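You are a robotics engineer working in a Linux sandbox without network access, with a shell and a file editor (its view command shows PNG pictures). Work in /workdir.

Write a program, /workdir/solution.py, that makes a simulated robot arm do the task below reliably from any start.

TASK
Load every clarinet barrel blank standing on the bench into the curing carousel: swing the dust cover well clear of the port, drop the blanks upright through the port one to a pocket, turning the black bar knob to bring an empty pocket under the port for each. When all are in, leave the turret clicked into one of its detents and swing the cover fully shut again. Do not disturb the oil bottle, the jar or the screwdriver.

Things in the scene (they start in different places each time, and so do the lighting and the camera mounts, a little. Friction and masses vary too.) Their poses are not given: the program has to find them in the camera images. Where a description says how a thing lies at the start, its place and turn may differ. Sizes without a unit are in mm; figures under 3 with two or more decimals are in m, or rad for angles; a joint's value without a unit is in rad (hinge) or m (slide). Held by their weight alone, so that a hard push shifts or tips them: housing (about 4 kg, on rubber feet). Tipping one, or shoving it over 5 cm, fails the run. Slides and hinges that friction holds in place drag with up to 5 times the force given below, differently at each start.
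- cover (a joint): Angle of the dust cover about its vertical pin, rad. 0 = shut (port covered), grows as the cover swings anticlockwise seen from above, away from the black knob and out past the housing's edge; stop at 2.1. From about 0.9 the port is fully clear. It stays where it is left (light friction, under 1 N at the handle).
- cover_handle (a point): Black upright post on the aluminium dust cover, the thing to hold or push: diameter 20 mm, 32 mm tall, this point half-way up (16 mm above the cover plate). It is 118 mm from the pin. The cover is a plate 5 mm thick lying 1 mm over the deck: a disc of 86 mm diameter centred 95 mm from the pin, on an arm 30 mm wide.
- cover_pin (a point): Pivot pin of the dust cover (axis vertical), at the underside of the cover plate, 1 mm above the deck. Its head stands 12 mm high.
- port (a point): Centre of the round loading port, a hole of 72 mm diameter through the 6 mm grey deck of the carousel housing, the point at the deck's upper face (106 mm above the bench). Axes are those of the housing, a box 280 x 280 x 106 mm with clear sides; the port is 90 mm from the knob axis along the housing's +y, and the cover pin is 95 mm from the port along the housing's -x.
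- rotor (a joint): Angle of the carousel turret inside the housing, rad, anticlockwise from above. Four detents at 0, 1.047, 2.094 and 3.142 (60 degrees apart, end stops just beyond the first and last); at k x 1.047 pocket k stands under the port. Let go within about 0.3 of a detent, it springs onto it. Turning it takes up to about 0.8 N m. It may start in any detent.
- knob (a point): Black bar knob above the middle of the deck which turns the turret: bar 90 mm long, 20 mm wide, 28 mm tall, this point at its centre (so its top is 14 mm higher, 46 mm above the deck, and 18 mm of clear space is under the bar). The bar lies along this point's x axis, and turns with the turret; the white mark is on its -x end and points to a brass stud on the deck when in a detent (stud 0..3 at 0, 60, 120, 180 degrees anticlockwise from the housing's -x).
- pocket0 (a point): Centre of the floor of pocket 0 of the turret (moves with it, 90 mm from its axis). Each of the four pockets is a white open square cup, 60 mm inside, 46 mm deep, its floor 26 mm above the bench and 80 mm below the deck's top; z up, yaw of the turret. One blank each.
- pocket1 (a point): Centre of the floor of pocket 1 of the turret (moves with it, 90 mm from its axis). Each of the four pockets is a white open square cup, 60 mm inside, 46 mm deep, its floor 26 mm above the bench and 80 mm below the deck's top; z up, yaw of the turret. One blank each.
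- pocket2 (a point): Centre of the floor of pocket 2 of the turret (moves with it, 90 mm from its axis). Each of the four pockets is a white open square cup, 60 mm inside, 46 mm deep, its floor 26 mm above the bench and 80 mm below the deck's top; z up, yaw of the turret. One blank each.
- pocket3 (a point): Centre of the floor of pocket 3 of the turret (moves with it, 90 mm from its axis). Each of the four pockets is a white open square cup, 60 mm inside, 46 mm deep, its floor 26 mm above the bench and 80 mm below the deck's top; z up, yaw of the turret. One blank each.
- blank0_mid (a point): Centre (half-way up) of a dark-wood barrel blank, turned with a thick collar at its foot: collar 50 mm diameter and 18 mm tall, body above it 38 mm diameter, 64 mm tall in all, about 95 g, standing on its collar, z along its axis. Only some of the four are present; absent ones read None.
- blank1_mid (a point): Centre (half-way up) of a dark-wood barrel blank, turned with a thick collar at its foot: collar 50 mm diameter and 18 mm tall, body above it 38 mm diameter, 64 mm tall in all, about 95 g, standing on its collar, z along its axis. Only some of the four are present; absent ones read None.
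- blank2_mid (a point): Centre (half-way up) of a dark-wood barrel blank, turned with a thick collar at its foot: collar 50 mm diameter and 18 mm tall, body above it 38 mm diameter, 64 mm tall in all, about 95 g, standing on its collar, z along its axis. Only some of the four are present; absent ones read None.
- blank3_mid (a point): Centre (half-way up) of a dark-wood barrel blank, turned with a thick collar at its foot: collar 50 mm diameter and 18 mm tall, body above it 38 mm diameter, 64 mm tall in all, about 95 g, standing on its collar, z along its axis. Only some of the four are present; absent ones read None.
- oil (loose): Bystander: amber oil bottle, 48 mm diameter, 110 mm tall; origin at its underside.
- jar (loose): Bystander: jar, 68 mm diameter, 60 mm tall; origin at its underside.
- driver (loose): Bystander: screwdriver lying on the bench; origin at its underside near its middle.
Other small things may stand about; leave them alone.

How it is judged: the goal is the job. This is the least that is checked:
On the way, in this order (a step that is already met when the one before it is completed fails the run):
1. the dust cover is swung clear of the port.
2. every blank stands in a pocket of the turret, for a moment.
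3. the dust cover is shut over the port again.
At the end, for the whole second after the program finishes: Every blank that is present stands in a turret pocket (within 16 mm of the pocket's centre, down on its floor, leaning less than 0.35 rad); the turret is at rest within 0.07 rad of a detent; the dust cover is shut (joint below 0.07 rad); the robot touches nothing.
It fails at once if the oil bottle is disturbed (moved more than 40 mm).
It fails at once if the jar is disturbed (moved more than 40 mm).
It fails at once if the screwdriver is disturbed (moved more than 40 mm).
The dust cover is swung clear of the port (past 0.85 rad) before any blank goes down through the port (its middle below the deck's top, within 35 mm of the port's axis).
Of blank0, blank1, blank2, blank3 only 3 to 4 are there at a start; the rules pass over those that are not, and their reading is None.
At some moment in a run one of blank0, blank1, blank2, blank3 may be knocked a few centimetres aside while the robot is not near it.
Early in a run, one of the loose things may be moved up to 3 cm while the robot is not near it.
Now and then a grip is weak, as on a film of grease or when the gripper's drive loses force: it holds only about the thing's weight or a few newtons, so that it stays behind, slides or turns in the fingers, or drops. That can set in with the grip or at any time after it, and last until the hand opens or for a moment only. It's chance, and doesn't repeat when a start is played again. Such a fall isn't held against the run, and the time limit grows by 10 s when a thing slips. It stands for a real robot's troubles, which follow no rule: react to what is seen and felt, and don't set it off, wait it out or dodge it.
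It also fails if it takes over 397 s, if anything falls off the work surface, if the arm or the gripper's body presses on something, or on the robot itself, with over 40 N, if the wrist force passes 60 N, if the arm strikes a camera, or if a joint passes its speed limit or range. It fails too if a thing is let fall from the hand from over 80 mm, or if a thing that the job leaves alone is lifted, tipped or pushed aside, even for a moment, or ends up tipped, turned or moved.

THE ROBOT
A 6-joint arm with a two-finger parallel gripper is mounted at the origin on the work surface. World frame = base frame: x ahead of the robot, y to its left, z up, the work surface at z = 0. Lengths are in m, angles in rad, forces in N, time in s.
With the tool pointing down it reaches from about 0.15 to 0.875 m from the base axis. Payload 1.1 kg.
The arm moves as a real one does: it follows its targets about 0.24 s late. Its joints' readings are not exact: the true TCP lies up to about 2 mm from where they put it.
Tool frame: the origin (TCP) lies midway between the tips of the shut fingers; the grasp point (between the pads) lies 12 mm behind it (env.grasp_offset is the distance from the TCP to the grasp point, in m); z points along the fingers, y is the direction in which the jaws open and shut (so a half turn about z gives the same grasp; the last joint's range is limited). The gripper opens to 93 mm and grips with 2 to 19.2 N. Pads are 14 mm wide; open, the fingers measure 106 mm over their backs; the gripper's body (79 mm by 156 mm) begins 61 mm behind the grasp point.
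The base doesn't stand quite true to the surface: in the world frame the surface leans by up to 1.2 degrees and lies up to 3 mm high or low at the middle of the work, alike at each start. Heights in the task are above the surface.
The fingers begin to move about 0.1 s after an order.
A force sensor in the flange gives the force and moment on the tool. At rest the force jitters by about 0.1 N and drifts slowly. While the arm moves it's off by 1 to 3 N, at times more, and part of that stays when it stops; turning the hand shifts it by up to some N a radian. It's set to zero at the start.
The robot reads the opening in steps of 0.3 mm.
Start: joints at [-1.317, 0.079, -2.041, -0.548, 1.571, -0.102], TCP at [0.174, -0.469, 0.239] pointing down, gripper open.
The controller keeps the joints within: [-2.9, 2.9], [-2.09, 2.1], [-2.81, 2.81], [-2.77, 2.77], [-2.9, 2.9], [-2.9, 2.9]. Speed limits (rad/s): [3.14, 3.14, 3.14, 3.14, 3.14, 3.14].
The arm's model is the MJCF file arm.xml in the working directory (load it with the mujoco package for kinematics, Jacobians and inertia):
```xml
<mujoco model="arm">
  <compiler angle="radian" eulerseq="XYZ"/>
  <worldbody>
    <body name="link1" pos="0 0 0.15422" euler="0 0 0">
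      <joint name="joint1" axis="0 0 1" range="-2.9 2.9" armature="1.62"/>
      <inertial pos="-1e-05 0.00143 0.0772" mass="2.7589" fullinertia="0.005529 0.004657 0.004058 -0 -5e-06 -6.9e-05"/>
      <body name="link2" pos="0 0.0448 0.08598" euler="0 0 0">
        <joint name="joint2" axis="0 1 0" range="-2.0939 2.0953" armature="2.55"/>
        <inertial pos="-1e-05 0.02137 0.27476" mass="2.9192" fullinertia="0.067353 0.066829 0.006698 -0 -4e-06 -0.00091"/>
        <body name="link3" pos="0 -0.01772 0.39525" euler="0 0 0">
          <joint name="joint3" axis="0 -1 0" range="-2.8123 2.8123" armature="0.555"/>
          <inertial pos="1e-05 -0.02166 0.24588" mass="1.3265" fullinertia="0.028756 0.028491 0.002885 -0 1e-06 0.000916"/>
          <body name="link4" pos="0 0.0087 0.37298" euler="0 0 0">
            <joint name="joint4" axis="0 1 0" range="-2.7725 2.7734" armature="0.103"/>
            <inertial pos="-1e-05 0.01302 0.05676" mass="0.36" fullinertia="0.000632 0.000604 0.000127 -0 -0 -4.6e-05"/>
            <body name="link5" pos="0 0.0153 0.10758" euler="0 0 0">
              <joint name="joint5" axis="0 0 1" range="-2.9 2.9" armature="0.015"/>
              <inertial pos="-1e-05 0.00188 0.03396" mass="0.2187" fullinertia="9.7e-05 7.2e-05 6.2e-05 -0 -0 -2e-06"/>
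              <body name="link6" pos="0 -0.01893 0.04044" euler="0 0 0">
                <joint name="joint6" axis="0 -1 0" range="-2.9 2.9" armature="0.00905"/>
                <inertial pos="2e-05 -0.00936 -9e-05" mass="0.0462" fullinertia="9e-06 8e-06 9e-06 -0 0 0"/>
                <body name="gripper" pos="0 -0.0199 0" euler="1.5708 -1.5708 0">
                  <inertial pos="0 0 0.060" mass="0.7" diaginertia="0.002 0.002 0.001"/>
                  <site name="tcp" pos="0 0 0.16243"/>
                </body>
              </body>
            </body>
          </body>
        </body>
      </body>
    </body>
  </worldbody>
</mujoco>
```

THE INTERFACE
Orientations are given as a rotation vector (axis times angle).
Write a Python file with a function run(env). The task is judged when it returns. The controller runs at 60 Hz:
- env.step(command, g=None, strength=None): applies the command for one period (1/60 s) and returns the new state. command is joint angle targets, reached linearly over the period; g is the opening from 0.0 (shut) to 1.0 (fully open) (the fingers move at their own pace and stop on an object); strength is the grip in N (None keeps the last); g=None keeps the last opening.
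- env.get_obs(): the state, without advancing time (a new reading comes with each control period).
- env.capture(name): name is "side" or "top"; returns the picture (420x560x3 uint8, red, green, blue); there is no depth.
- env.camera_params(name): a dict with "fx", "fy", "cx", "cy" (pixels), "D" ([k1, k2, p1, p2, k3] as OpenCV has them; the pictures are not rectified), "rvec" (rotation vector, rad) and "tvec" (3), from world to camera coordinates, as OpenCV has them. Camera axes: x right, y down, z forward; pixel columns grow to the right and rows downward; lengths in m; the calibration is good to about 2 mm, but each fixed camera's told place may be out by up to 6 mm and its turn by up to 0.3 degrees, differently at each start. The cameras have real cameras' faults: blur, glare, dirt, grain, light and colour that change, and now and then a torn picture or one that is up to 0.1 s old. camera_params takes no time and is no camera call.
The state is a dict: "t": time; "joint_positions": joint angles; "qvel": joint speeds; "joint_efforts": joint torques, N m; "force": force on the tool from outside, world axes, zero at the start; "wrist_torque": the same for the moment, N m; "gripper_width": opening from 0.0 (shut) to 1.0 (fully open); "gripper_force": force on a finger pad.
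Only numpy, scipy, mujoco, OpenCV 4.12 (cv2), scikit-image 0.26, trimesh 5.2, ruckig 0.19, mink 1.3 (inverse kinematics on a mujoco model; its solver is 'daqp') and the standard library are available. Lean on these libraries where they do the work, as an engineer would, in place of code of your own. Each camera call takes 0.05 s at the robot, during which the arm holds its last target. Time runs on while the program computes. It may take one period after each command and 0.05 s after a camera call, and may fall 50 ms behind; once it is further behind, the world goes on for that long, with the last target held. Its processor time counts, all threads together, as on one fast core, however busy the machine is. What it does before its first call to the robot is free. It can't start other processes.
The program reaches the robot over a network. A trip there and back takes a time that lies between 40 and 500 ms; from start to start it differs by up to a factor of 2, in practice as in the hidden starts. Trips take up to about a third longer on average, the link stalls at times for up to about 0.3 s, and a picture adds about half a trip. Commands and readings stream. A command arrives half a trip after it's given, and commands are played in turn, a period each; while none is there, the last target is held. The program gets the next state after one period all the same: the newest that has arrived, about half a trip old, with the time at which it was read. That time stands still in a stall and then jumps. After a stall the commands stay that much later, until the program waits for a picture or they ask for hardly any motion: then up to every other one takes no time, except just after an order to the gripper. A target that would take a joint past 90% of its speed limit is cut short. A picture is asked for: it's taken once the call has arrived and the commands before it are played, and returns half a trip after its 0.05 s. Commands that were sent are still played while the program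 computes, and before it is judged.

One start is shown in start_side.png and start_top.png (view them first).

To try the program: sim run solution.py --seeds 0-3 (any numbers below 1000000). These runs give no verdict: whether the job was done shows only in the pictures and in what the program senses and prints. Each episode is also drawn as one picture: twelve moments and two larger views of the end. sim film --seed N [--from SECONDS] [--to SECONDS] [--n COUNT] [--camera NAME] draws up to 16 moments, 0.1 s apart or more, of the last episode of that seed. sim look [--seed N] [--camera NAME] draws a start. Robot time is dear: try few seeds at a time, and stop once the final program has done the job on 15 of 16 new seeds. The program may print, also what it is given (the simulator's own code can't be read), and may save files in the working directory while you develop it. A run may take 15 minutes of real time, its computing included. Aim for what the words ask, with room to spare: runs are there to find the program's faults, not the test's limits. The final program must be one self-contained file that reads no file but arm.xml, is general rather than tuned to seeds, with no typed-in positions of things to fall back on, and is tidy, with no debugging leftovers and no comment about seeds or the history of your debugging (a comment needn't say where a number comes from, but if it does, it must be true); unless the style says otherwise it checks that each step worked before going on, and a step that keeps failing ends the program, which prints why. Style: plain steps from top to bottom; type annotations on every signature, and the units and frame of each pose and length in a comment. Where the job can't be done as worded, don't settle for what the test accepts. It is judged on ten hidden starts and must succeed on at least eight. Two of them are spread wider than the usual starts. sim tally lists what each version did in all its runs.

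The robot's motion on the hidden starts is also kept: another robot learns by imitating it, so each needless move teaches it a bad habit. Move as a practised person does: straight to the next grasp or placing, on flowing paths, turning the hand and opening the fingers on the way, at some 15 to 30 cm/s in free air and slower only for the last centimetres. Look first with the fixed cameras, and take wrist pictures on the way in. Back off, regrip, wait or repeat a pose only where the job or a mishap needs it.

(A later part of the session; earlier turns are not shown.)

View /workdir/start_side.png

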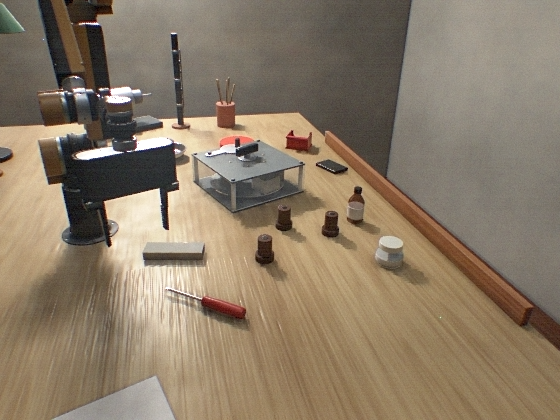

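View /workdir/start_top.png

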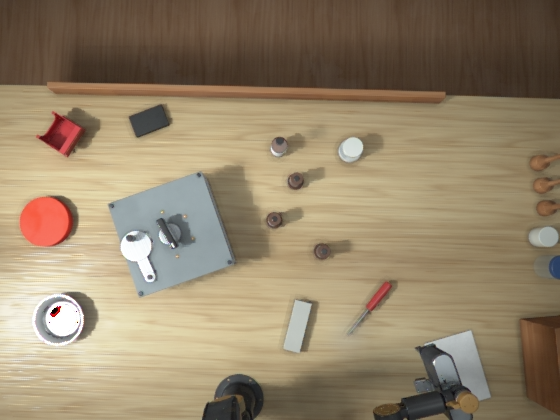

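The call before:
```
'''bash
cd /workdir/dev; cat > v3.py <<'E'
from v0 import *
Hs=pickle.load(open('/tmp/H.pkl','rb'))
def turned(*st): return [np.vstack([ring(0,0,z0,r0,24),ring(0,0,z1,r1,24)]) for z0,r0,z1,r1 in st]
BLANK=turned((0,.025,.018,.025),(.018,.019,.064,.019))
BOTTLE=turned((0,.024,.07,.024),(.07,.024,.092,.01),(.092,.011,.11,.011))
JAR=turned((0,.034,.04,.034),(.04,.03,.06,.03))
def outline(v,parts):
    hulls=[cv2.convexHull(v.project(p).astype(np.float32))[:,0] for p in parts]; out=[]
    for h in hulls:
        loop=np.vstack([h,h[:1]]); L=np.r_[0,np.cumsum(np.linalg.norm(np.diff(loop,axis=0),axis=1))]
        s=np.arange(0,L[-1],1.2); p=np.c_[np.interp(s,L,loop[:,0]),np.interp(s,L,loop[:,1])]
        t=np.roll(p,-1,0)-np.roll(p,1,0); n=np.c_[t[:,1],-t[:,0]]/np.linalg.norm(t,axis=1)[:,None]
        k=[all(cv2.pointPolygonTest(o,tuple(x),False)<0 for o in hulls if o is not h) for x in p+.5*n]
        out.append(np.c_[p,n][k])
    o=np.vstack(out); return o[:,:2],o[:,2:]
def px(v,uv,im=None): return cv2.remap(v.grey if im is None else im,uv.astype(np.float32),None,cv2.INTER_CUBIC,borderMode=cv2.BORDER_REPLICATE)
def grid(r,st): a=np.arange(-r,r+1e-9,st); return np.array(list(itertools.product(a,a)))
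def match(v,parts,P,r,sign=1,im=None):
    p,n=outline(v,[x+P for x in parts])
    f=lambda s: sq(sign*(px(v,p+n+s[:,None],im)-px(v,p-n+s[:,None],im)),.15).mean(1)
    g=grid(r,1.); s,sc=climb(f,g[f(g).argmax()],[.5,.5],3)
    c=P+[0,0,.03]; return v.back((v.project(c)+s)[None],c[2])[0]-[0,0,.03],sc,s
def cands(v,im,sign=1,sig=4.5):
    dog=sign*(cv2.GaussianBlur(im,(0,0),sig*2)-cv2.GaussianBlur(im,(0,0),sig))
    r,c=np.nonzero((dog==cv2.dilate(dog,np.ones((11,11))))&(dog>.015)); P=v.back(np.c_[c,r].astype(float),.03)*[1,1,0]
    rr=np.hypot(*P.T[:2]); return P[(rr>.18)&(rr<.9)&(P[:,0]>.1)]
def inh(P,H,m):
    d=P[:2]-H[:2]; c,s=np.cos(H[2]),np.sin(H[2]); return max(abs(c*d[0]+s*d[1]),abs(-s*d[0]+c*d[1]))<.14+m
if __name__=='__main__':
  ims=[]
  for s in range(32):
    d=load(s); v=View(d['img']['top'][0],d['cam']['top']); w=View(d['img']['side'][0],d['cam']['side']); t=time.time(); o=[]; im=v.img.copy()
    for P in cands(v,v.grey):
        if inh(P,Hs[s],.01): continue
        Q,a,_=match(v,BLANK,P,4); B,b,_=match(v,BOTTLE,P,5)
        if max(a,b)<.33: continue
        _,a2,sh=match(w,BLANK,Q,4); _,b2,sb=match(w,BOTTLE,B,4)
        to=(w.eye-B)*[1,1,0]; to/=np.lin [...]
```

12 0.15 (0.83 0.26| 0.37 0.15| 0.27 0.32 +0.8) (0.81 0.32| 0.50 0.23| 0.37 0.18 +0.3) (0.76 -0.08| 0.45 0.59| 0.71 0.96 +0.7) (0.71 -0.11| 0.61 0.56| 0.49 0.44 -0.5) (0.72 -0.28| 0.50 0.48| 0.54 0.29 -0.9) (0.65 -0.03| 0.39 0.37| 0.36 0.39 -0.3) (0.57 0.60| 0.40 0.51| 0.19 0.27 -0.6) (0.58 -0.24| 0.92 0.97| 0.87 0.38 -1.1) (0.58 -0.42| 0.93 0.95| 0.82 0.43 -1.1) (0.54 -0.03| 0.42 0.41| 0.46 0.41 -0.1) (0.56 -0.15| 0.93 0.83| 0.90 0.43 -0.9) (0.48 0.54| 0.37 0.49| 0.27 0.23 -0.7) (0.48 -0.02| 0.35 0.15| 0.38 0.17 -0.4) (0.47 0.55| 0.34 0.65| 0.53 0.36 -0.6) (0.47 -0.16| 0.90 0.79| 0.90 0.37 -0.6) (0.41 0.25| 0.32 0.29| 0.44 0.26 -0.5) (0.41 0.18| 0.38 0.37| 0.42 0.31 -0.5) (0.35 -0.49| 0.46 0.28| 0.46 0.19 -0.7) (0.30 -0.43| 0.39 0.28| 0.43 0.18 -0.9) (0.27 0.54| 0.39 0.33| 0.32 0.25 -1.7) (0.26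 -0.20| 0.38 0.34| 0.40 0.19 -0.3) (0.22 0.23| 0.41 0.32| 0.37 0.44 -0.0) (0.20 0.48| 0.39 0.25| 0.32 0.20 -1.5) (0.20 0.30| 0.46 0.09| 0.53 0.40 +0.1) (0.18 0.29| 0.49 0.09| 0.52 0.18 +0.1) (0.15 -0.17| 0.42 0.33| 0.42 0.26 -0.3) (0.17 -0.56| 0.40 0.08| 0.40 0.13 -0.1) (0.14 0.51| 0.45 0.32| 0.35 0.10 -0.9) (0.10 -0.57| 0.33 0.10| 0.49 0.07 -0.1)
13 0.14 (0.84 0.25| 0.32 0.23| 0.56 0.24 +0.6) (0.77 -0.10| 0.43 0.52| 0.54 0.96 +0.4) (0.74 -0.14| 0.53 0.43| 0.50 0.95 +0.4) (0.67 -0.30| 0.54 0.59| 0.59 0.41 -0.9) (0.61 -0.29| 0.89 0.93| 0.81 0.41 -1.5) (0.58 -0.20| 0.90 0.95| 0.87 0.49 -1.3) (0.58 -0.02| 0.36 0.34| 0.35 0.29 +0.2) (0.53 -0.34| 0.88 0.72| 0.80 0.50 -0.2) (0.49 -0.11| 0.88 0.82| 0.88 0.40 -0.8) (0.37 0.15| 0.34 0.25| 0.34 0.33 +0.1) (0.34 0.05| 0.38 0.32| 0.33 0.31 -0.2) (0.31 -0.48| 0.44 0.17| 0.48 0.18 -0.8) (0.28 0.56| 0.34 0.43| 0.27 0.30 -0.6) (0.26 -0.20| 0.34 0.39| 0.34 0.24 -0.1) (0.25 -0.40| 0.26 0.18| 0.35 0.18 +0.1) (0.21 0.47| 0.33 0.22| 0.40 0.20 -1.6) (0.20 0.22| 0.42 0.27| 0.47 0.39 +0.2) (0.18 0.30| 0.49 0.25| 0.49 0.35 -0.0) (0.17 -0.18| 0.33 0.38| 0.37 0.26 -0.4) (0.18 -0.56| 0.45 0.10| 0.46 0.13 -0.0) (0.16 0.48| 0.48 0.26| 0.57 0.16 -1.5)
14 0.14 (0.83 0.27| 0.29 0.36| 0.52 0.19 +1.0) (0.80 0.33| 0.44 0.38| 0.34 0.18 -0.4) (0.79 -0.11| 0.47 0.28| 0.52 0.21 -0.3) (0.79 -0.26| 0.35 0.40| 0.36 0.70 +0.7) (0.76 -0.30| 0.52 0.30| 0.64 0.70 +0.7) (0.73 -0.13| 0.35 0.28| 0.36 0.33 -0.4) (0.70 -0.40| 0.50 0.47| 0.59 0.37 -0.8) (0.68 -0.16| 0.41 0.28| 0.39 0.32 -0.3) (0.64 -0.28| 0.92 0.84| 0.85 0.41 -0.7) (0.55 -0.45| 0.91 0.80| 0.80 0.35 -0.8) (0.54 -0.33| 0.94 0.68| 0.86 0.35 -1.2) (0.50 -0.15| 0.69 0.82| 0.71 0.40 -0.8) (0.47 -0.20| 0.40 0.78| 0.41 0.44 -0.7) (0.47 -0.01| 0.33 0.31| 0.35 0.28 -0.1) (0.31 -0.45| 0.34 0.21| 0.36 0.13 -0.4) (0.29 0.56| 0.32 0.39| 0.35 0.33 -1.6) (0.28 -0.43| 0.41 0.43| 0.46 0.23 -0.8) (0.25 -0.20| 0.32 0.39| 0.35 0.22 -0.5) (0.22 0.22| 0.41 0.41| 0.46 0.28 +0.1) (0.20 0.31| 0.47 0.24| 0.48 0.23 +0.1) (0.15 0.48|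 0.59 0.25| 0.54 0.24 -1.3) (0.15 0.48| 0.60 0.25| 0.55 0.24 -1.3) (0.17 -0.56| 0.46 0.07| 0.41 0.09 -0.0)
15 0.14 (0.77 -0.14| 0.52 0.68| 0.48 0.29 -0.5) (0.73 0.51| 0.48 0.33| 0.42 0.38 +0.9) (0.67 -0.35| 0.70 0.49| 0.71 0.32 -0.6) (0.61 0.03| 0.46 0.39| 0.46 0.35 -0.1) (0.61 -0.22| 0.95 0.95| 0.92 0.44 -2.0) (0.57 0.61| 0.33 0.26| 0.39 0.17 -0.3) (0.55 0.03| 0.41 0.14| 0.44 0.36 -0.1) (0.57 -0.15| 0.96 0.94| 0.94 0.39 -0.9) (0.54 -0.28| 0.91 0.62| 0.86 0.41 -0.5) (0.50 0.02| 0.46 0.20| 0.46 0.18 -0.1) (0.40 0.24| 0.32 0.19| 0.42 0.27 -0.0) (0.38 -0.00| 0.35 0.27| 0.35 0.34 +0.1) (0.36 -0.54| 0.42 0.31| 0.44 0.23 -0.7) (0.33 -0.51| 0.41 0.40| 0.31 0.19 -0.9) (0.27 0.54| 0.39 0.36| 0.41 0.26 -1.8) (0.22 0.22| 0.42 0.61| 0.32 0.50 +0.1) (0.20 0.48| 0.34 0.38| 0.27 0.18 -1.6) (0.21 0.31| 0.55 0.09| 0.55 0.49 +0.1) (0.18 -0.56| 0.43 0.09| 0.41 0.12 -0.0) (0.16 -0.17| 0.39 0.36| 0.43 0.23 -0.3) (0.10 -0.59| 0.46 0.08| 0.41 0.07 +0.2)
< truncated 1061 characters >38 0.23 -1.3)
17 0.14 (0.84 0.26| 0.53 0.34| 0.59 0.36 -0.2) (0.81 0.33| 0.49 0.33| 0.56 0.18 +0.3) (0.76 0.03| 0.28 0.16| 0.35 0.18 -0.4) (0.72 -0.13| 0.49 0.56| 0.52 0.77 +0.9) (0.68 0.01| 0.37 0.35| 0.37 0.28 -0.4) (0.69 -0.37| 0.56 0.26| 0.49 0.21 -0.5) (0.64 0.01| 0.34 0.30| 0.34 0.25 -0.1) (0.60 0.00| 0.26 0.33| 0.33 0.28 +0.1) (0.57 -0.12| 0.88 0.83| 0.88 0.46 -0.5) (0.54 -0.01| 0.41 0.27| 0.44 0.28 -0.3) (0.51 -0.31| 0.86 0.98| 0.80 0.48 -1.3) (0.35 -0.24| 0.86 0.97| 0.83 0.47 -1.3) (0.29 -0.45| 0.40 0.34| 0.36 0.18 -0.3) (0.28 -0.20| 0.43 0.43| 0.44 0.29 -0.2) (0.23 0.54| 0.71 0.58| 0.53 0.36 -0.2) (0.22 0.24| 0.46 0.57| 0.39 0.49 -0.1) (0.20 0.31| 0.37 0.36| 0.41 0.28 -0.1) (0.19 0.24| 0.50 0.65| 0.45 0.37 +0.3) (0.18 -0.18| 0.34 0.44| 0.28 0.28 -0.7) (0.17 0.29| 0.39 0.30| 0.43 0.30 -0.3) (0.16 -0.57| 0.60 0.12| 0.53 0.07 -0.2)
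18 0.12 (0.81 0.32| 0.37 0.22| 0.28 0.05 +0.0) (0.74 -0.19| 0.47 0.45| 0.43 0.75 +0.1) (0.74 -0.21| 0.40 0.45| 0.41 0.34 +0.0) (0.70 -0.32| 0.45 0.41| 0.49 0.40 -0.1) (0.65 -0.04| 0.30 0.30| 0.35 0.15 -0.3) (0.65 0.03| 0.46 0.49| 0.43 0.46 -0.1) (0.60 -0.37| 0.90 0.82| 0.78 0.41 -1.1) (0.56 -0.44| 0.33 0.46| 0.33 0.58 +0.7) (0.54 -0.09| 0.60 0.81| 0.73 0.37 -0.9) (0.52 0.03| 0.46 0.14| 0.46 0.17 -0.3) (0.51 -0.15| 0.43 0.48| 0.40 0.49 +0.8) (0.42 0.19| 0.44 0.26| 0.52 0.31 -0.3) (0.41 -0.26| 0.73 0.89| 0.73 0.45 -1.0) (0.41 -0.39| 0.83 0.87| 0.74 0.34 -1.0) (0.37 -0.33| 0.50 0.28| 0.48 0.17 -0.3) (0.26 0.55| 0.31 0.55| 0.41 0.21 -1.3) (0.28 -0.41| 0.45 0.38| 0.53 0.28 -0.9) (0.27 -0.21| 0.35 0.32| 0.35 0.22 -0.5) (0.22 0.22| 0.35 0.27| 0.38 0.21 -0.0) (0.18 0.30| 0.50 0.28| 0.52 0.20 -0.1) (0.18 -0.19| 0.42 0.34| 0.41 0.22 -0.4) (0.15 0.49| 0.61 0.25| 0.58 0.15 -1.0) (0.16 -0.57| 0.39 -0.01| 0.37 0.06 +0.0)
19 0.16 (0.85 0.26| 0.47 0.30| 0.56 0.23 +0.2) (0.82 0.33| 0.39 0.27| 0.48 0.25 +0.6) (0.82 0.33| 0.38 0.27| 0.48 0.25 +0.6) (0.76 -0.11| 0.45 0.50| 0.48 0.93 +0.9) (0.76 -0.15| 0.55 0.45| 0.56 0.91 +0.9) (0.72 -0.34| 0.50 0.36| 0.55 0.25 -0.5) (0.61 -0.09| 0.79 0.77| 0.80 0.54 -0.7) (0.60 -0.27| 0.94 0.92| 0.87 0.41 -1.4) (0.60 -0.33| 0.36 0.31| 0.33 0.45 +0.5) (0.57 0.61| 0.43 0.41| 0.24 0.26 -0.3) (0.54 0.54| 0.30 0.25| 0.35 0.32 -0.3) (0.47 0.54| 0.35 0.55| 0.30 0.40 -0.4) (0.47 0.01| 0.34 0.25| 0.39 0.19 -0.1) (0.45 -0.28| 0.91 0.93| 0.86 0.42 -1.4) (0.42 0.02| 0.47 0.29| 0.50 0.39 -0.5) (0.42 -0.04| 0.40 0.39| 0.40 0.36 +0.1) (0.36 -0.44| 0.43 0.30| 0.45 0.21 -0.5) (0.31 -0.42| 0.44 0.39| 0.46 0.30 -1.0) (0.27 0.56| 0.43 0.59| 0.27 0.25 +0.1) (0.27 0.47| 0.33 0.59| 0.29 0.40 -0.5) (0.26 -0.20| 0.35 0.34| 0.30 0.27 -0.4) (0.23 0.23| 0.40 0.50| 0.39 0.39 -0.2) (0.19 0.23| 0.54 0.35| 0.54 0.25 +0.3) (0.18 0.30| 0.47 0.25| 0.50 0.14 -0.2) (0.18 -0.18| 0.39 0.30| 0.37 0.18 -0.6) (0.18 -0.56| 0.51 0.11| 0.52 0.07 -0.1) (0.10 -0.58| 0.35 0.06| 0.34 0.05 +0.0)
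20 0.15 (0.85 0.25| 0.46 0.31| 0.54 0.25 +0.2) (0.81 0.32| 0.48 0.24| 0.55 0.22 +0.6) (0.81 0.32| 0.49 0.29| 0.53 0.22 +0.6) (0.74 -0.17| 0.46 0.49| 0.47 0.79 +1.0) (0.75 -0.36| 0.50 0.34| 0.50 0.25 -0.6) (0.70 -0.04| 0.33 0.28| 0.34 0.33 -0.4) (0.69 0.03| 0.44 0.29| 0.49 0.25 -0.2) (0.68 -0.28| 0.46 0.37| 0.48 0.25 -0.0) (0.67 -0.21| 0.90 0.95| 0.83 0.39 -1.5) (0.56 -0.28| 0.92 0.96| 0.84 0.38 -1.5) (0.57 -0.35| 0.39 0.19| 0.41 0.35 +0.4) (0.55 0.01| 0.35 0.25| 0.40 0.26 -0.1) (0.50 -0.40| 0.90 0.76| 0.80 0.52 -0.5) (0.50 -0.47| 0.38 0.30| 0.40 0.38 -0.2) (0.43 -0.34| 0.82 0.91| 0.76 0.49 -1.7) (0.42 0.14| 0.40 0.28| 0.37 0.41 -0.1) (0.35 -0.50| 0.49 0.34| 0.50 0.26 -0.2) (0.31 -0.45| 0.42 0.31| 0.40 0.34 -0.9) (0.26 0.46| 0.39 0.48| 0.32 0.40 -0.2) (0.25 -0.21| 0.34 0.34| 0.36 0.14 -0.7) (0.27 0.55| 0.47 0.47| 0.16 0.30 -1.7) (0.22 0.23| 0.37 0.41| 0.34 0.26 -0.3) (0.18 0.22| 0.43 0.20| 0.49 0.21 +0.5) (0.17 0.47| 0.61 0.20| 0.51 0.08 -1.9) (0.18 0.29| 0.42 0.26| 0.58 0.17 -0.1) (0.18 -0.19| 0.40 0.41| 0.41 0.29 -0.5) (0.17 -0.58| 0.47 0.07| 0.48 0.11 -0.0)
21 0.15 (0.86 0.26| 0.48 0.33| 0.56 0.29 -0.1) (0.74 -0.12| 0.54 0.63| 0.47 0.95 +1.0) (0.70 -0.37| 0.53 0.29| 0.55 0.21 -0.2) (0.70 -0.00| 0.35 0.24| 0.41 0.37 -0.1) (0.69 0.05| 0.47 0.39| 0.51 0.34 -0.4) (0.58 -0.12| 0.96 0.87| 0.94 0.35 -0.7) (0.58 0.61| 0.40 0.34| 0.21 0.19 -0.3) (0.55 -0.42| 0.94 0.90| 0.85 0.35 -0.5) (0.57 0.57| 0.37 0.33| 0.35 0.26 -0.2) (0.54 -0.22| 0.93 0.67| 0.90 0.74 -0.3) (0.52 0.02| 0.43 0.41| 0.45 0.27 -0.2) (0.48 0.62| 0.36 0.45| 0.33 0.43 +0.1) (0.46 -0.05| 0.41 0.29| 0.41 0.36 +0.3) (0.44 -0.47| 0.94 0.98| 0.84 0.26 -1.5) (0.42 0.08| 0.34 0.47| 0.34 0.61 -0.0) (0.37 -0.50| 0.41 0.30| 0.43 0.15 -0.2) (0.32 -0.47| 0.36 0.33| 0.35 0.22 -0.3) (0.28 0.57| 0.44 0.45| 0.41 0.38 +0.3) (0.22 0.47| 0.37 0.59| 0.45 0.13 -1.4) (0.20 0.24| 0.63 0.25| 0.63 0.19 -0.2) (0.18 -0.18| 0.35 0.43| 0.36 0.18 -0.4) (0.17 -0.57| 0.49 0.14| 0.46 0.06 +0.1) (0.18 0.30| 0.56 0.18| 0.58 0.11 -0.2)
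22 0.14 (0.85 0.25| 0.57 0.34| 0.55 0.22 -0.6) (0.82 0.32| 0.58 0.24| 0.62 0.25 +0.2) (0.80 -0.34| 0.51 0.22| 0.57 0.08 -0.2) (0.75 -0.16| 0.73 0.56| 0.49 0.79 +1.0) (0.76 -0.03| 0.24 0.21| 0.36 0.08 -0.4) (0.69 -0.33| 0.38 0.14| 0.38 -0.00 +0.1) (0.70 0.11| 0.31 0.22| 0.34 0.19 -0.1) (0.70 0.15| 0.27 0.23| 0.33 0.11 -0.3) (0.67 0.22| 0.35 0.12| 0.39 0.02 -0.2) (0.66 0.01| 0.34 0.19| 0.35 0.24 -0.1) (0.65 -0.14| 0.93 0.95| 0.87 0.47 -0.9) (0.65 -0.28| 0.92 0.97| 0.84 0.36 -0.9) (0.59 0.57| 0.42 0.48| 0.44 0.38 -0.3) (0.56 -0.15| 0.83 0.91| 0.83 0.44 -0.6) (0.52 -0.04| 0.29 0.20| 0.34 0.28 -0.0) (0.54 0.53| 0.33 0.71| 0.20 0.56 -0.7) (0.37 -0.46| 0.42 0.33| 0.41 0.21 -0.7) (0.29 -0.21| 0.46 0.38| 0.44 0.19 -0.4) (0.29 0.48| 0.43 0.58| 0.39 0.31 -0.6) (0.27 0.47| 0.42 0.44| 0.29 0.42 -1.1) (0.18 0.53| 0.44 0.28| 0.40 0.25 -1.6) (0.17 -0.57| 0.63 0.09| 0.58 0.05 -0.0)
23 0.14 (0.82 0.32| 0.51 0.07| 0.58 0.19 +0.2) (0.78 -0.13| 0.47 0.65| 0.48 0.90 +0.9) (0.78 -0.16| 0.62 0.30| 0.59 0.13 -0.2) (0.78 0.06| 0.46 0.08| 0.43 0.16 -0.1) (0.74 -0.02| 0.41 0.22| 0.33 0.37 -0.6) (0.72 -0.38| 0.57 0.36| 0.56 0.27 -0.5) (0.68 -0.18| 0.29 0.32| 0.35 0.35 +0.1) (0.65 -0.30| 0.44 0.17| 0.43 0.28 -0.6) (0.63 -0.11| 0.33 0.40| 0.36 0.40 -0.1) (0.63 -0.25| 0.91 0.81| 0.84 0.39 -0.8) (0.55 -0.09| 0.35 0.16| 0.35 0.13 -0.4) (0.50 -0.07| 0.35 0.25| 0.34 0.34 -0.0) (0.49 -0.33| 0.87 0.97| 0.81 0.43 -1.4) (0.48 -0.06| 0.35 0.32| 0.35 0.38 -0.1) (0.45 -0.09| 0.38 0.38| 0.38 0.28 +0.1) (0.40 -0.37| 0.86 0.95| 0.78 0.42 -1.4) (0.33 -0.43| 0.34 0.32| 0.34 0.28 -1.0) (0.28 -0.21| 0.44 0.35| 0.42 0.29 -0.5) (0.27 0.56| 0.36 0.55| 0.13 0.20 -0.1) (0.20 0.23| 0.55 0.41| 0.48 0.34 +0.0) (0.18 0.29| 0.50 0.25| 0.53 0.19 -0.3) (0.18 -0.19| 0.35 0.35| 0.35 0.19 -0.6) (0.17 -0.57| 0.43 0.09| 0.42 0.10 -0.1)
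24 0.15 (0.85 0.26| 0.52 0.29| 0.57 0.24 +0.0) (0.81 0.33| 0.50 0.20| 0.56 0.25 +0.6) (0.76 -0.33| 0.49 0.35| 0.49 0.26 -0.7) (0.73 -0.11| 0.55 0.60| 0.52 0.95 +0.6) (0.74 -0.22| 0.34 0.07| 0.37 0.10 -0.2) (0.64 -0.18| 0.44 0.24| 0.40 0.16 -0.2) (0.64 -0.11| 0.39 0.27| 0.38 0.25 -0.1) (0.51 0.53| 0.38 0.48| 0.31 0.28 -0.5) (0.50 -0.37| 0.95 0.97| 0.90 0.16 -1.5) (0.51 -0.44| 0.38 0.51| 0.37 0.36 -0.0) (0.48 -0.29| 0.94 0.89| 0.89 0.37 -1.0) (0.45 -0.12| 0.33 0.21| 0.28 0.15 -0.2) (0.40 -0.23| 0.86 0.68| 0.86 0.35 -0.7) (0.41 -0.29| 0.52 0.70| 0.46 0.44 -0.3) (0.40 -0.12| 0.47 0.35| 0.45 0.27 -0.1) (0.40 -0.44| 0.50 0.40| 0.52 0.21 -0.1) (0.35 -0.42| 0.50 0.44| 0.52 0.24 -1.1) (0.26 0.48| 0.41 0.71| 0.33 0.35 -0.3) (0.26 0.57| 0.51 0.37| 0.45 0.40 +1.0) (0.27 -0.20| 0.41 0.34| 0.41 0.33 -0.7) (0.25 -0.86| 0.22 0.04| 0.34 0.07 -0.0) (0.23 0.25| 0.46 0.45| 0.41 0.36 -0.0) (0.18 0.30| 0.59 0.17| 0.69 0.11 -0.0) (0.18 -0.18| 0.36 0.38| 0.37 0.27 -0.6) (0.17 -0.57| 0.54 0.08| 0.51 0.15 +0.0)
25 0.14 (0.82 0.26| 0.40 0.30| 0.36 0.24 +0.8) (0.78 -0.11| 0.53 0.66| 0.76 0.94 +0.7) (0.80 0.31| 0.52 0.33| 0.49 0.10 -0.1) (0.74 -0.14| 0.55 0.79| 0.46 0.58 -0.5) (0.71 0.51| 0.50 0.48| 0.48 0.29 -1.5) (0.68 -0.37| 0.51 0.38| 0.51 0.35 -0.4) (0.58 -0.22| 0.33 0.31| 0.31 0.35 +0.4) (0.58 -0.16| 0.37 0.31| 0.34 0.29 -0.2) (0.56 0.59| 0.36 0.61| 0.35 0.33 -0.9) (0.52 -0.44| 0.95 0.96| 0.83 0.44 -1.9) (0.49 -0.29| 0.95 0.91| 0.89 0.48 -1.4) (0.44 -0.35| 0.39 0.13| 0.41 0.09 -0.0) (0.39 0.03| 0.32 0.16| 0.34 0.28 -0.1) (0.37 -0.29| 0.93 0.91| 0.87 0.49 -1.4) (0.31 -0.35| 0.37 0.09| 0.37 0.10 -0.1) (0.30 -0.46| 0.55 0.36| 0.54 0.30 -0.8) (0.25 -0.42| 0.40 0.32| 0.42 0.26 -1.1) (0.26 0.53| 0.39 0.40| 0.35 0.17 -1.9) (0.25 -0.21| 0.38 0.32| 0.37 0.19 -0.6) (0.21 0.21| 0.47 0.36| 0.36 0.26 +1.4) (0.22 0.47| 0.38 0.60| 0.33 0.60 -1.3) (0.20 0.30| 0.45 0.36| 0.47 0.45 +0.2) (0.18 -0.55| 0.43 0.08| 0.43 0.11 +0.0) (0.16 -0.18| 0.42 0.35| 0.44 0.27 -0.5) (0.14 0.49| 0.51 0.31| 0.55 0.28 -1.5)
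26 0.14 (0.83 0.33| 0.37 0.18| 0.51 0.19 +0.4) (0.84 0.25| 0.35 0.17| 0.53 0.23 +0.3) (0.81 0.32| 0.46 0.17| 0.50 0.19 +0.4) (0.75 -0.07| 0.54 0.39| 0.53 0.69 +0.5) (0.73 0.50| 0.50 0.55| 0.40 0.41 +0.0) (0.73 -0.34| 0.56 0.43| 0.61 0.26 -0.4) (0.67 -0.16| 0.94 0.74| 0.89 0.36 -1.0) (0.64 -0.04| 0.37 0.21| 0.40 0.12 -0.2) (0.57 0.61| 0.34 0.41| 0.22 0.27 -0.3) (0.53 -0.15| 0.86 0.62| 0.88 0.35 -0.6) (0.46 -0.25| 0.86 0.71| 0.81 0.39 -0.8) (0.45 -0.41| 0.89 0.64| 0.79 0.35 -1.1) (0.42 -0.17| 0.42 0.28| 0.47 0.19 +0.0) (0.44 -0.44| 0.53 0.59| 0.47 0.51 +0.9) (0.39 -0.01| 0.33 0.22| 0.35 0.33 -0.1) (0.35 0.06| 0.41 0.17| 0.43 0.10 -0.1) (0.31 -0.51| 0.50 0.26| 0.48 0.20 -0.8) (0.27 0.56| 0.36 0.30| 0.31 0.24 -1.3) (0.24 0.46| 0.37 0.51| 0.31 0.38 -1.0) (0.25 -0.20| 0.33 0.28| 0.35 0.15 -0.2) (0.23 0.24| 0.35 0.45| 0.31 0.18 +0.1) (0.19 0.23| 0.50 0.26| 0.45 0.18 +0.1) (0.18 0.29| 0.53 0.05| 0.64 0.12 +0.1) (0.18 0.47| 0.49 0.31| 0.59 0.04 -1.5) (0.17 -0.18| 0.38 0.27| 0.33 0.18 -0.3) (0.16 -0.57| 0.50 0.01| 0.51 0.02 -0.0)
27 0.14 (0.86 0.25| 0.59 0.39| 0.55 0.25 -0.3) (0.82 0.32| 0.52 0.20| 0.59 0.20 +0.3) (0.81 -0.20| 0.46 0.09| 0.43 0.00 +0.3) (0.78 -0.35| 0.44 0.25| 0.45 0.22 -0.3) (0.74 -0.19| 0.38 0.25| 0.38 0.16 -0.1) (0.71 -0.12| 0.84 0.97| 0.81 0.41 -1.2) (0.64 -0.02| 0.31 0.27| 0.34 0.26 +0.1) (0.60 -0.23| 0.34 0.12| 0.39 0.29 +0.1) (0.59 -0.16| 0.84 0.84| 0.81 0.39 -0.7) (0.57 -0.03| 0.36 0.36| 0.39 0.34 -0.4) (0.52 0.52| 0.42 0.33| 0.27 0.16 +0.3) (0.47 0.61| 0.36 0.52| 0.19 0.27 +0.8) (0.52 -0.56| 0.38 0.10| 0.35 0.06 -0.1) (0.50 -0.48| 0.90 0.96| 0.76 0.39 -1.1) (0.47 -0.27| 0.45 0.10| 0.42 0.22 +0.1) (0.45 -0.20| 0.79 0.80| 0.81 0.38 -0.6) (0.42 -0.06| 0.42 0.32| 0.42 0.35 +0.0) (0.35 -0.48| 0.44 0.32| 0.46 0.10 -0.6) (0.30 -0.45| 0.39 0.37| 0.41 0.17 -0.8) (0.28 -0.22| 0.37 0.45| 0.47 0.26 -0.7) (0.23 0.45| 0.41 0.02| 0.29 0.36 -0.1) (0.18 -0.20| 0.44 0.35| 0.43 0.15 -0.8) (0.18 -0.58| 0.46 0.09| 0.43 0.13 +0.1) (0.11 -0.60| 0.40 0.02| 0.36 0.07 +0.3)
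28 0.13 (0.85 0.26| 0.54 0.36| 0.55 0.29 -0.3) (0.82 0.33| 0.46 0.24| 0.57 0.17 +0.3) (0.80 -0.00| 0.21 0.45| 0.34 0.22 -0.0) (0.77 0.13| 0.31 0.30| 0.42 0.22 -0.1) (0.78 -0.08| 0.35 0.53| 0.40 0.70 +0.7) (0.74 -0.31| 0.34 0.36| 0.29 0.25 -0.4) (0.68 -0.21| 0.30 0.31| 0.34 0.29 +0.2) (0.63 0.26| 0.34 0.41| 0.19 0.26 +0.2) (0.59 -0.42| 0.40 0.11| 0.34 0.06 -0.4) (0.58 -0.35| 0.90 0.98| 0.82 0.41 -1.1) (0.55 0.54| 0.36 0.60| 0.46 0.32 -0.7) (0.53 -0.20| 0.33 0.16| 0.34 0.16 -0.1) (0.51 -0.12| 0.88 0.70| 0.91 0.33 -0.6) (0.50 -0.04| 0.34 0.26| 0.37 0.27 -0.2) (0.36 -0.35| 0.42 0.31| 0.41 0.29 -0.2) (0.35 -0.28| 0.91 0.96| 0.85 0.46 -1.1) (0.34 -0.48| 0.39 0.27| 0.41 0.30 -0.1) (0.30 -0.44| 0.38 0.36| 0.33 0.11 +0.1) (0.29 0.48| 0.40 0.45| 0.46 0.36 -0.5) (0.25 -0.21| 0.36 0.30| 0.38 0.18 -0.9) (0.19 0.47| 0.59 0.15| 0.52 0.08 -0.7) (0.19 0.23| 0.49 0.23| 0.41 0.15 -0.2) (0.18 0.30| 0.44 0.21| 0.50 0.15 -0.2) (0.18 -0.19| 0.48 0.40| 0.48 0.27 -0.8) (0.17 -0.56| 0.54 0.08| 0.52 0.07 -0.0)
29 0.14 (0.85 0.26| 0.56 0.25| 0.60 0.20 +0.1) (0.82 0.32| 0.47 0.23| 0.57 0.12 +0.1) (0.76 -0.09| 0.35 0.43| 0.43 0.78 +0.1) (0.75 -0.17| 0.34 0.22| 0.38 0.19 -0.2) (0.74 -0.35| 0.37 0.36| 0.49 0.19 -0.4) (0.71 -0.07| 0.51 0.08| 0.40 0.11 -0.1) (0.59 -0.44| 0.40 0.21| 0.39 0.17 +0.3) (0.59 -0.37| 0.94 0.84| 0.84 0.40 -0.2) (0.56 -0.28| 0.90 0.55| 0.87 0.33 -0.2) (0.54 0.53| 0.37 0.36| 0.27 0.22 -0.2) (0.47 0.61| 0.49 0.35| 0.48 0.22 -0.1) (0.42 -0.09| 0.33 0.29| 0.33 0.22 -0.4) (0.35 -0.30| 0.88 0.92| 0.80 0.43 -0.7) (0.34 -0.47| 0.43 0.28| 0.41 0.34 +0.1) (0.30 -0.44| 0.42 0.42| 0.42 0.16 -0.5) (0.27 0.47| 0.40 0.29| 0.31 0.29 -0.2) (0.25 -0.21| 0.35 0.33| 0.34 0.19 -0.6) (0.27 0.56| 0.53 0.26| 0.19 0.20 -0.2) (0.22 0.24| 0.47 0.43| 0.40 0.29 -0.0) (0.21 0.30| 0.39 0.14| 0.39 0.10 -0.0) (0.18 0.46| 0.57 0.19| 0.51 0.09 -0.7) (0.18 -0.19| 0.41 0.40| 0.38 0.26 -0.6) (0.18 0.29| 0.40 0.19| 0.41 0.13 -0.0) (0.17 -0.57| 0.54 0.10| 0.50 0.06 -0.0)
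30 0.16 (0.83 0.26| 0.41 0.26| 0.34 0.22 +0.6) (0.80 0.31| 0.51 0.26| 0.43 0.15 +0.1) (0.77 -0.12| 0.48 0.52| 0.33 0.88 +0.3) (0.72 -0.15| 0.56 0.61| 0.52 0.54 -0.4) (0.71 0.51| 0.65 0.65| 0.56 0.29 -1.1) (0.69 -0.34| 0.49 0.38| 0.56 0.31 -0.4) (0.62 -0.25| 0.91 0.71| 0.85 0.45 -0.7) (0.61 -0.38| 0.93 0.79| 0.81 0.29 -0.8) (0.58 -0.30| 0.46 0.16| 0.46 0.22 +0.1) (0.58 -0.15| 0.35 0.23| 0.34 0.20 +0.0) (0.56 -0.21| 0.86 0.69| 0.85 0.45 -0.3) (0.56 0.59| 0.37 0.53| 0.23 0.28 -0.6) (0.51 -0.26| 0.38 0.28| 0.36 0.27 +0.1) (0.48 0.53| 0.34 0.61| 0.25 0.39 -0.7) (0.45 -0.13| 0.33 0.13| 0.33 0.10 +0.2) (0.43 -0.23| 0.58 0.69| 0.74 0.32 -0.6) (0.38 0.03| 0.31 0.27| 0.33 0.21 -0.5) (0.33 -0.47| 0.45 0.34| 0.43 0.23 -0.9) (0.32 -0.18| 0.33 0.22| 0.36 0.21 +0.0) (0.29 -0.43| 0.42 0.40| 0.45 0.23 -0.9) (0.26 0.53| 0.34 0.56| 0.35 0.36 -0.1) (0.25 -0.21| 0.37 0.27| 0.35 0.20 -0.4) (0.22 0.23| 0.45 0.50| 0.31 0.42 +0.1) (0.20 0.46| 0.38 0.53| 0.30 0.51 -0.7) (0.20 0.30| 0.44 0.40| 0.49 0.40 +0.1) (0.17 -0.19| 0.35 0.33| 0.31 0.23 -0.4) (0.16 -0.58| 0.42 -0.02| 0.45 0.06 +0.0) (0.14 0.49| 0.59 0.24| 0.43 0.21 -0.8)
31 0.14 (0.86 0.26| 0.50 0.25| 0.62 0.19 +0.2) (0.83 0.33| 0.51 0.02| 0.54 0.10 +0.2) (0.78 -0.17| 0.43 0.17| 0.44 0.11 -0.4) (0.76 -0.38| 0.41 0.32| 0.49 0.14 -0.3) (0.72 -0.05| 0.42 0.20| 0.48 0.13 -0.1) (0.70 -0.22| 0.38 0.19| 0.37 0.15 -0.3) (0.71 -0.14| 0.74 0.77| 0.75 0.35 -0.8) (0.59 -0.05| 0.36 0.23| 0.40 0.11 +0.2) (0.58 -0.15| 0.91 0.66| 0.89 0.31 -0.4) (0.57 -0.23| 0.44 0.28| 0.42 0.22 -0.5) (0.53 -0.43| 0.93 0.95| 0.82 0.37 -0.8) (0.52 -0.50| 0.36 0.13| 0.32 0.19 +0.6) (0.49 -0.05| 0.34 0.13| 0.35 0.14 +0.0) (0.49 0.54| 0.34 0.25| 0.27 0.16 -0.0) (0.46 -0.30| 0.88 0.86| 0.83 0.33 -0.7) (0.46 -0.37| 0.49 0.22| 0.50 0.20 +0.0) (0.33 -0.46| 0.42 0.27| 0.48 0.05 -0.1) (0.28 0.56| 0.41 0.18| 0.41 0.11 -0.0) (0.26 -0.20| 0.45 0.27| 0.42 0.14 -0.3) (0.23 0.22| 0.43 0.40| 0.47 0.31 -0.0) (0.21 0.30| 0.53 0.28| 0.63 0.29 -0.0) (0.19 0.23| 0.63 0.15| 0.49 0.09 -0.1) (0.18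 0.48| 0.63 0.08| 0.58 0.00 -0.4) (0.18 -0.19| 0.47 0.19| 0.40 0.10 -0.4) (0.19 -0.57| 0.56 0.01| 0.51 0.01 +0.0)
```

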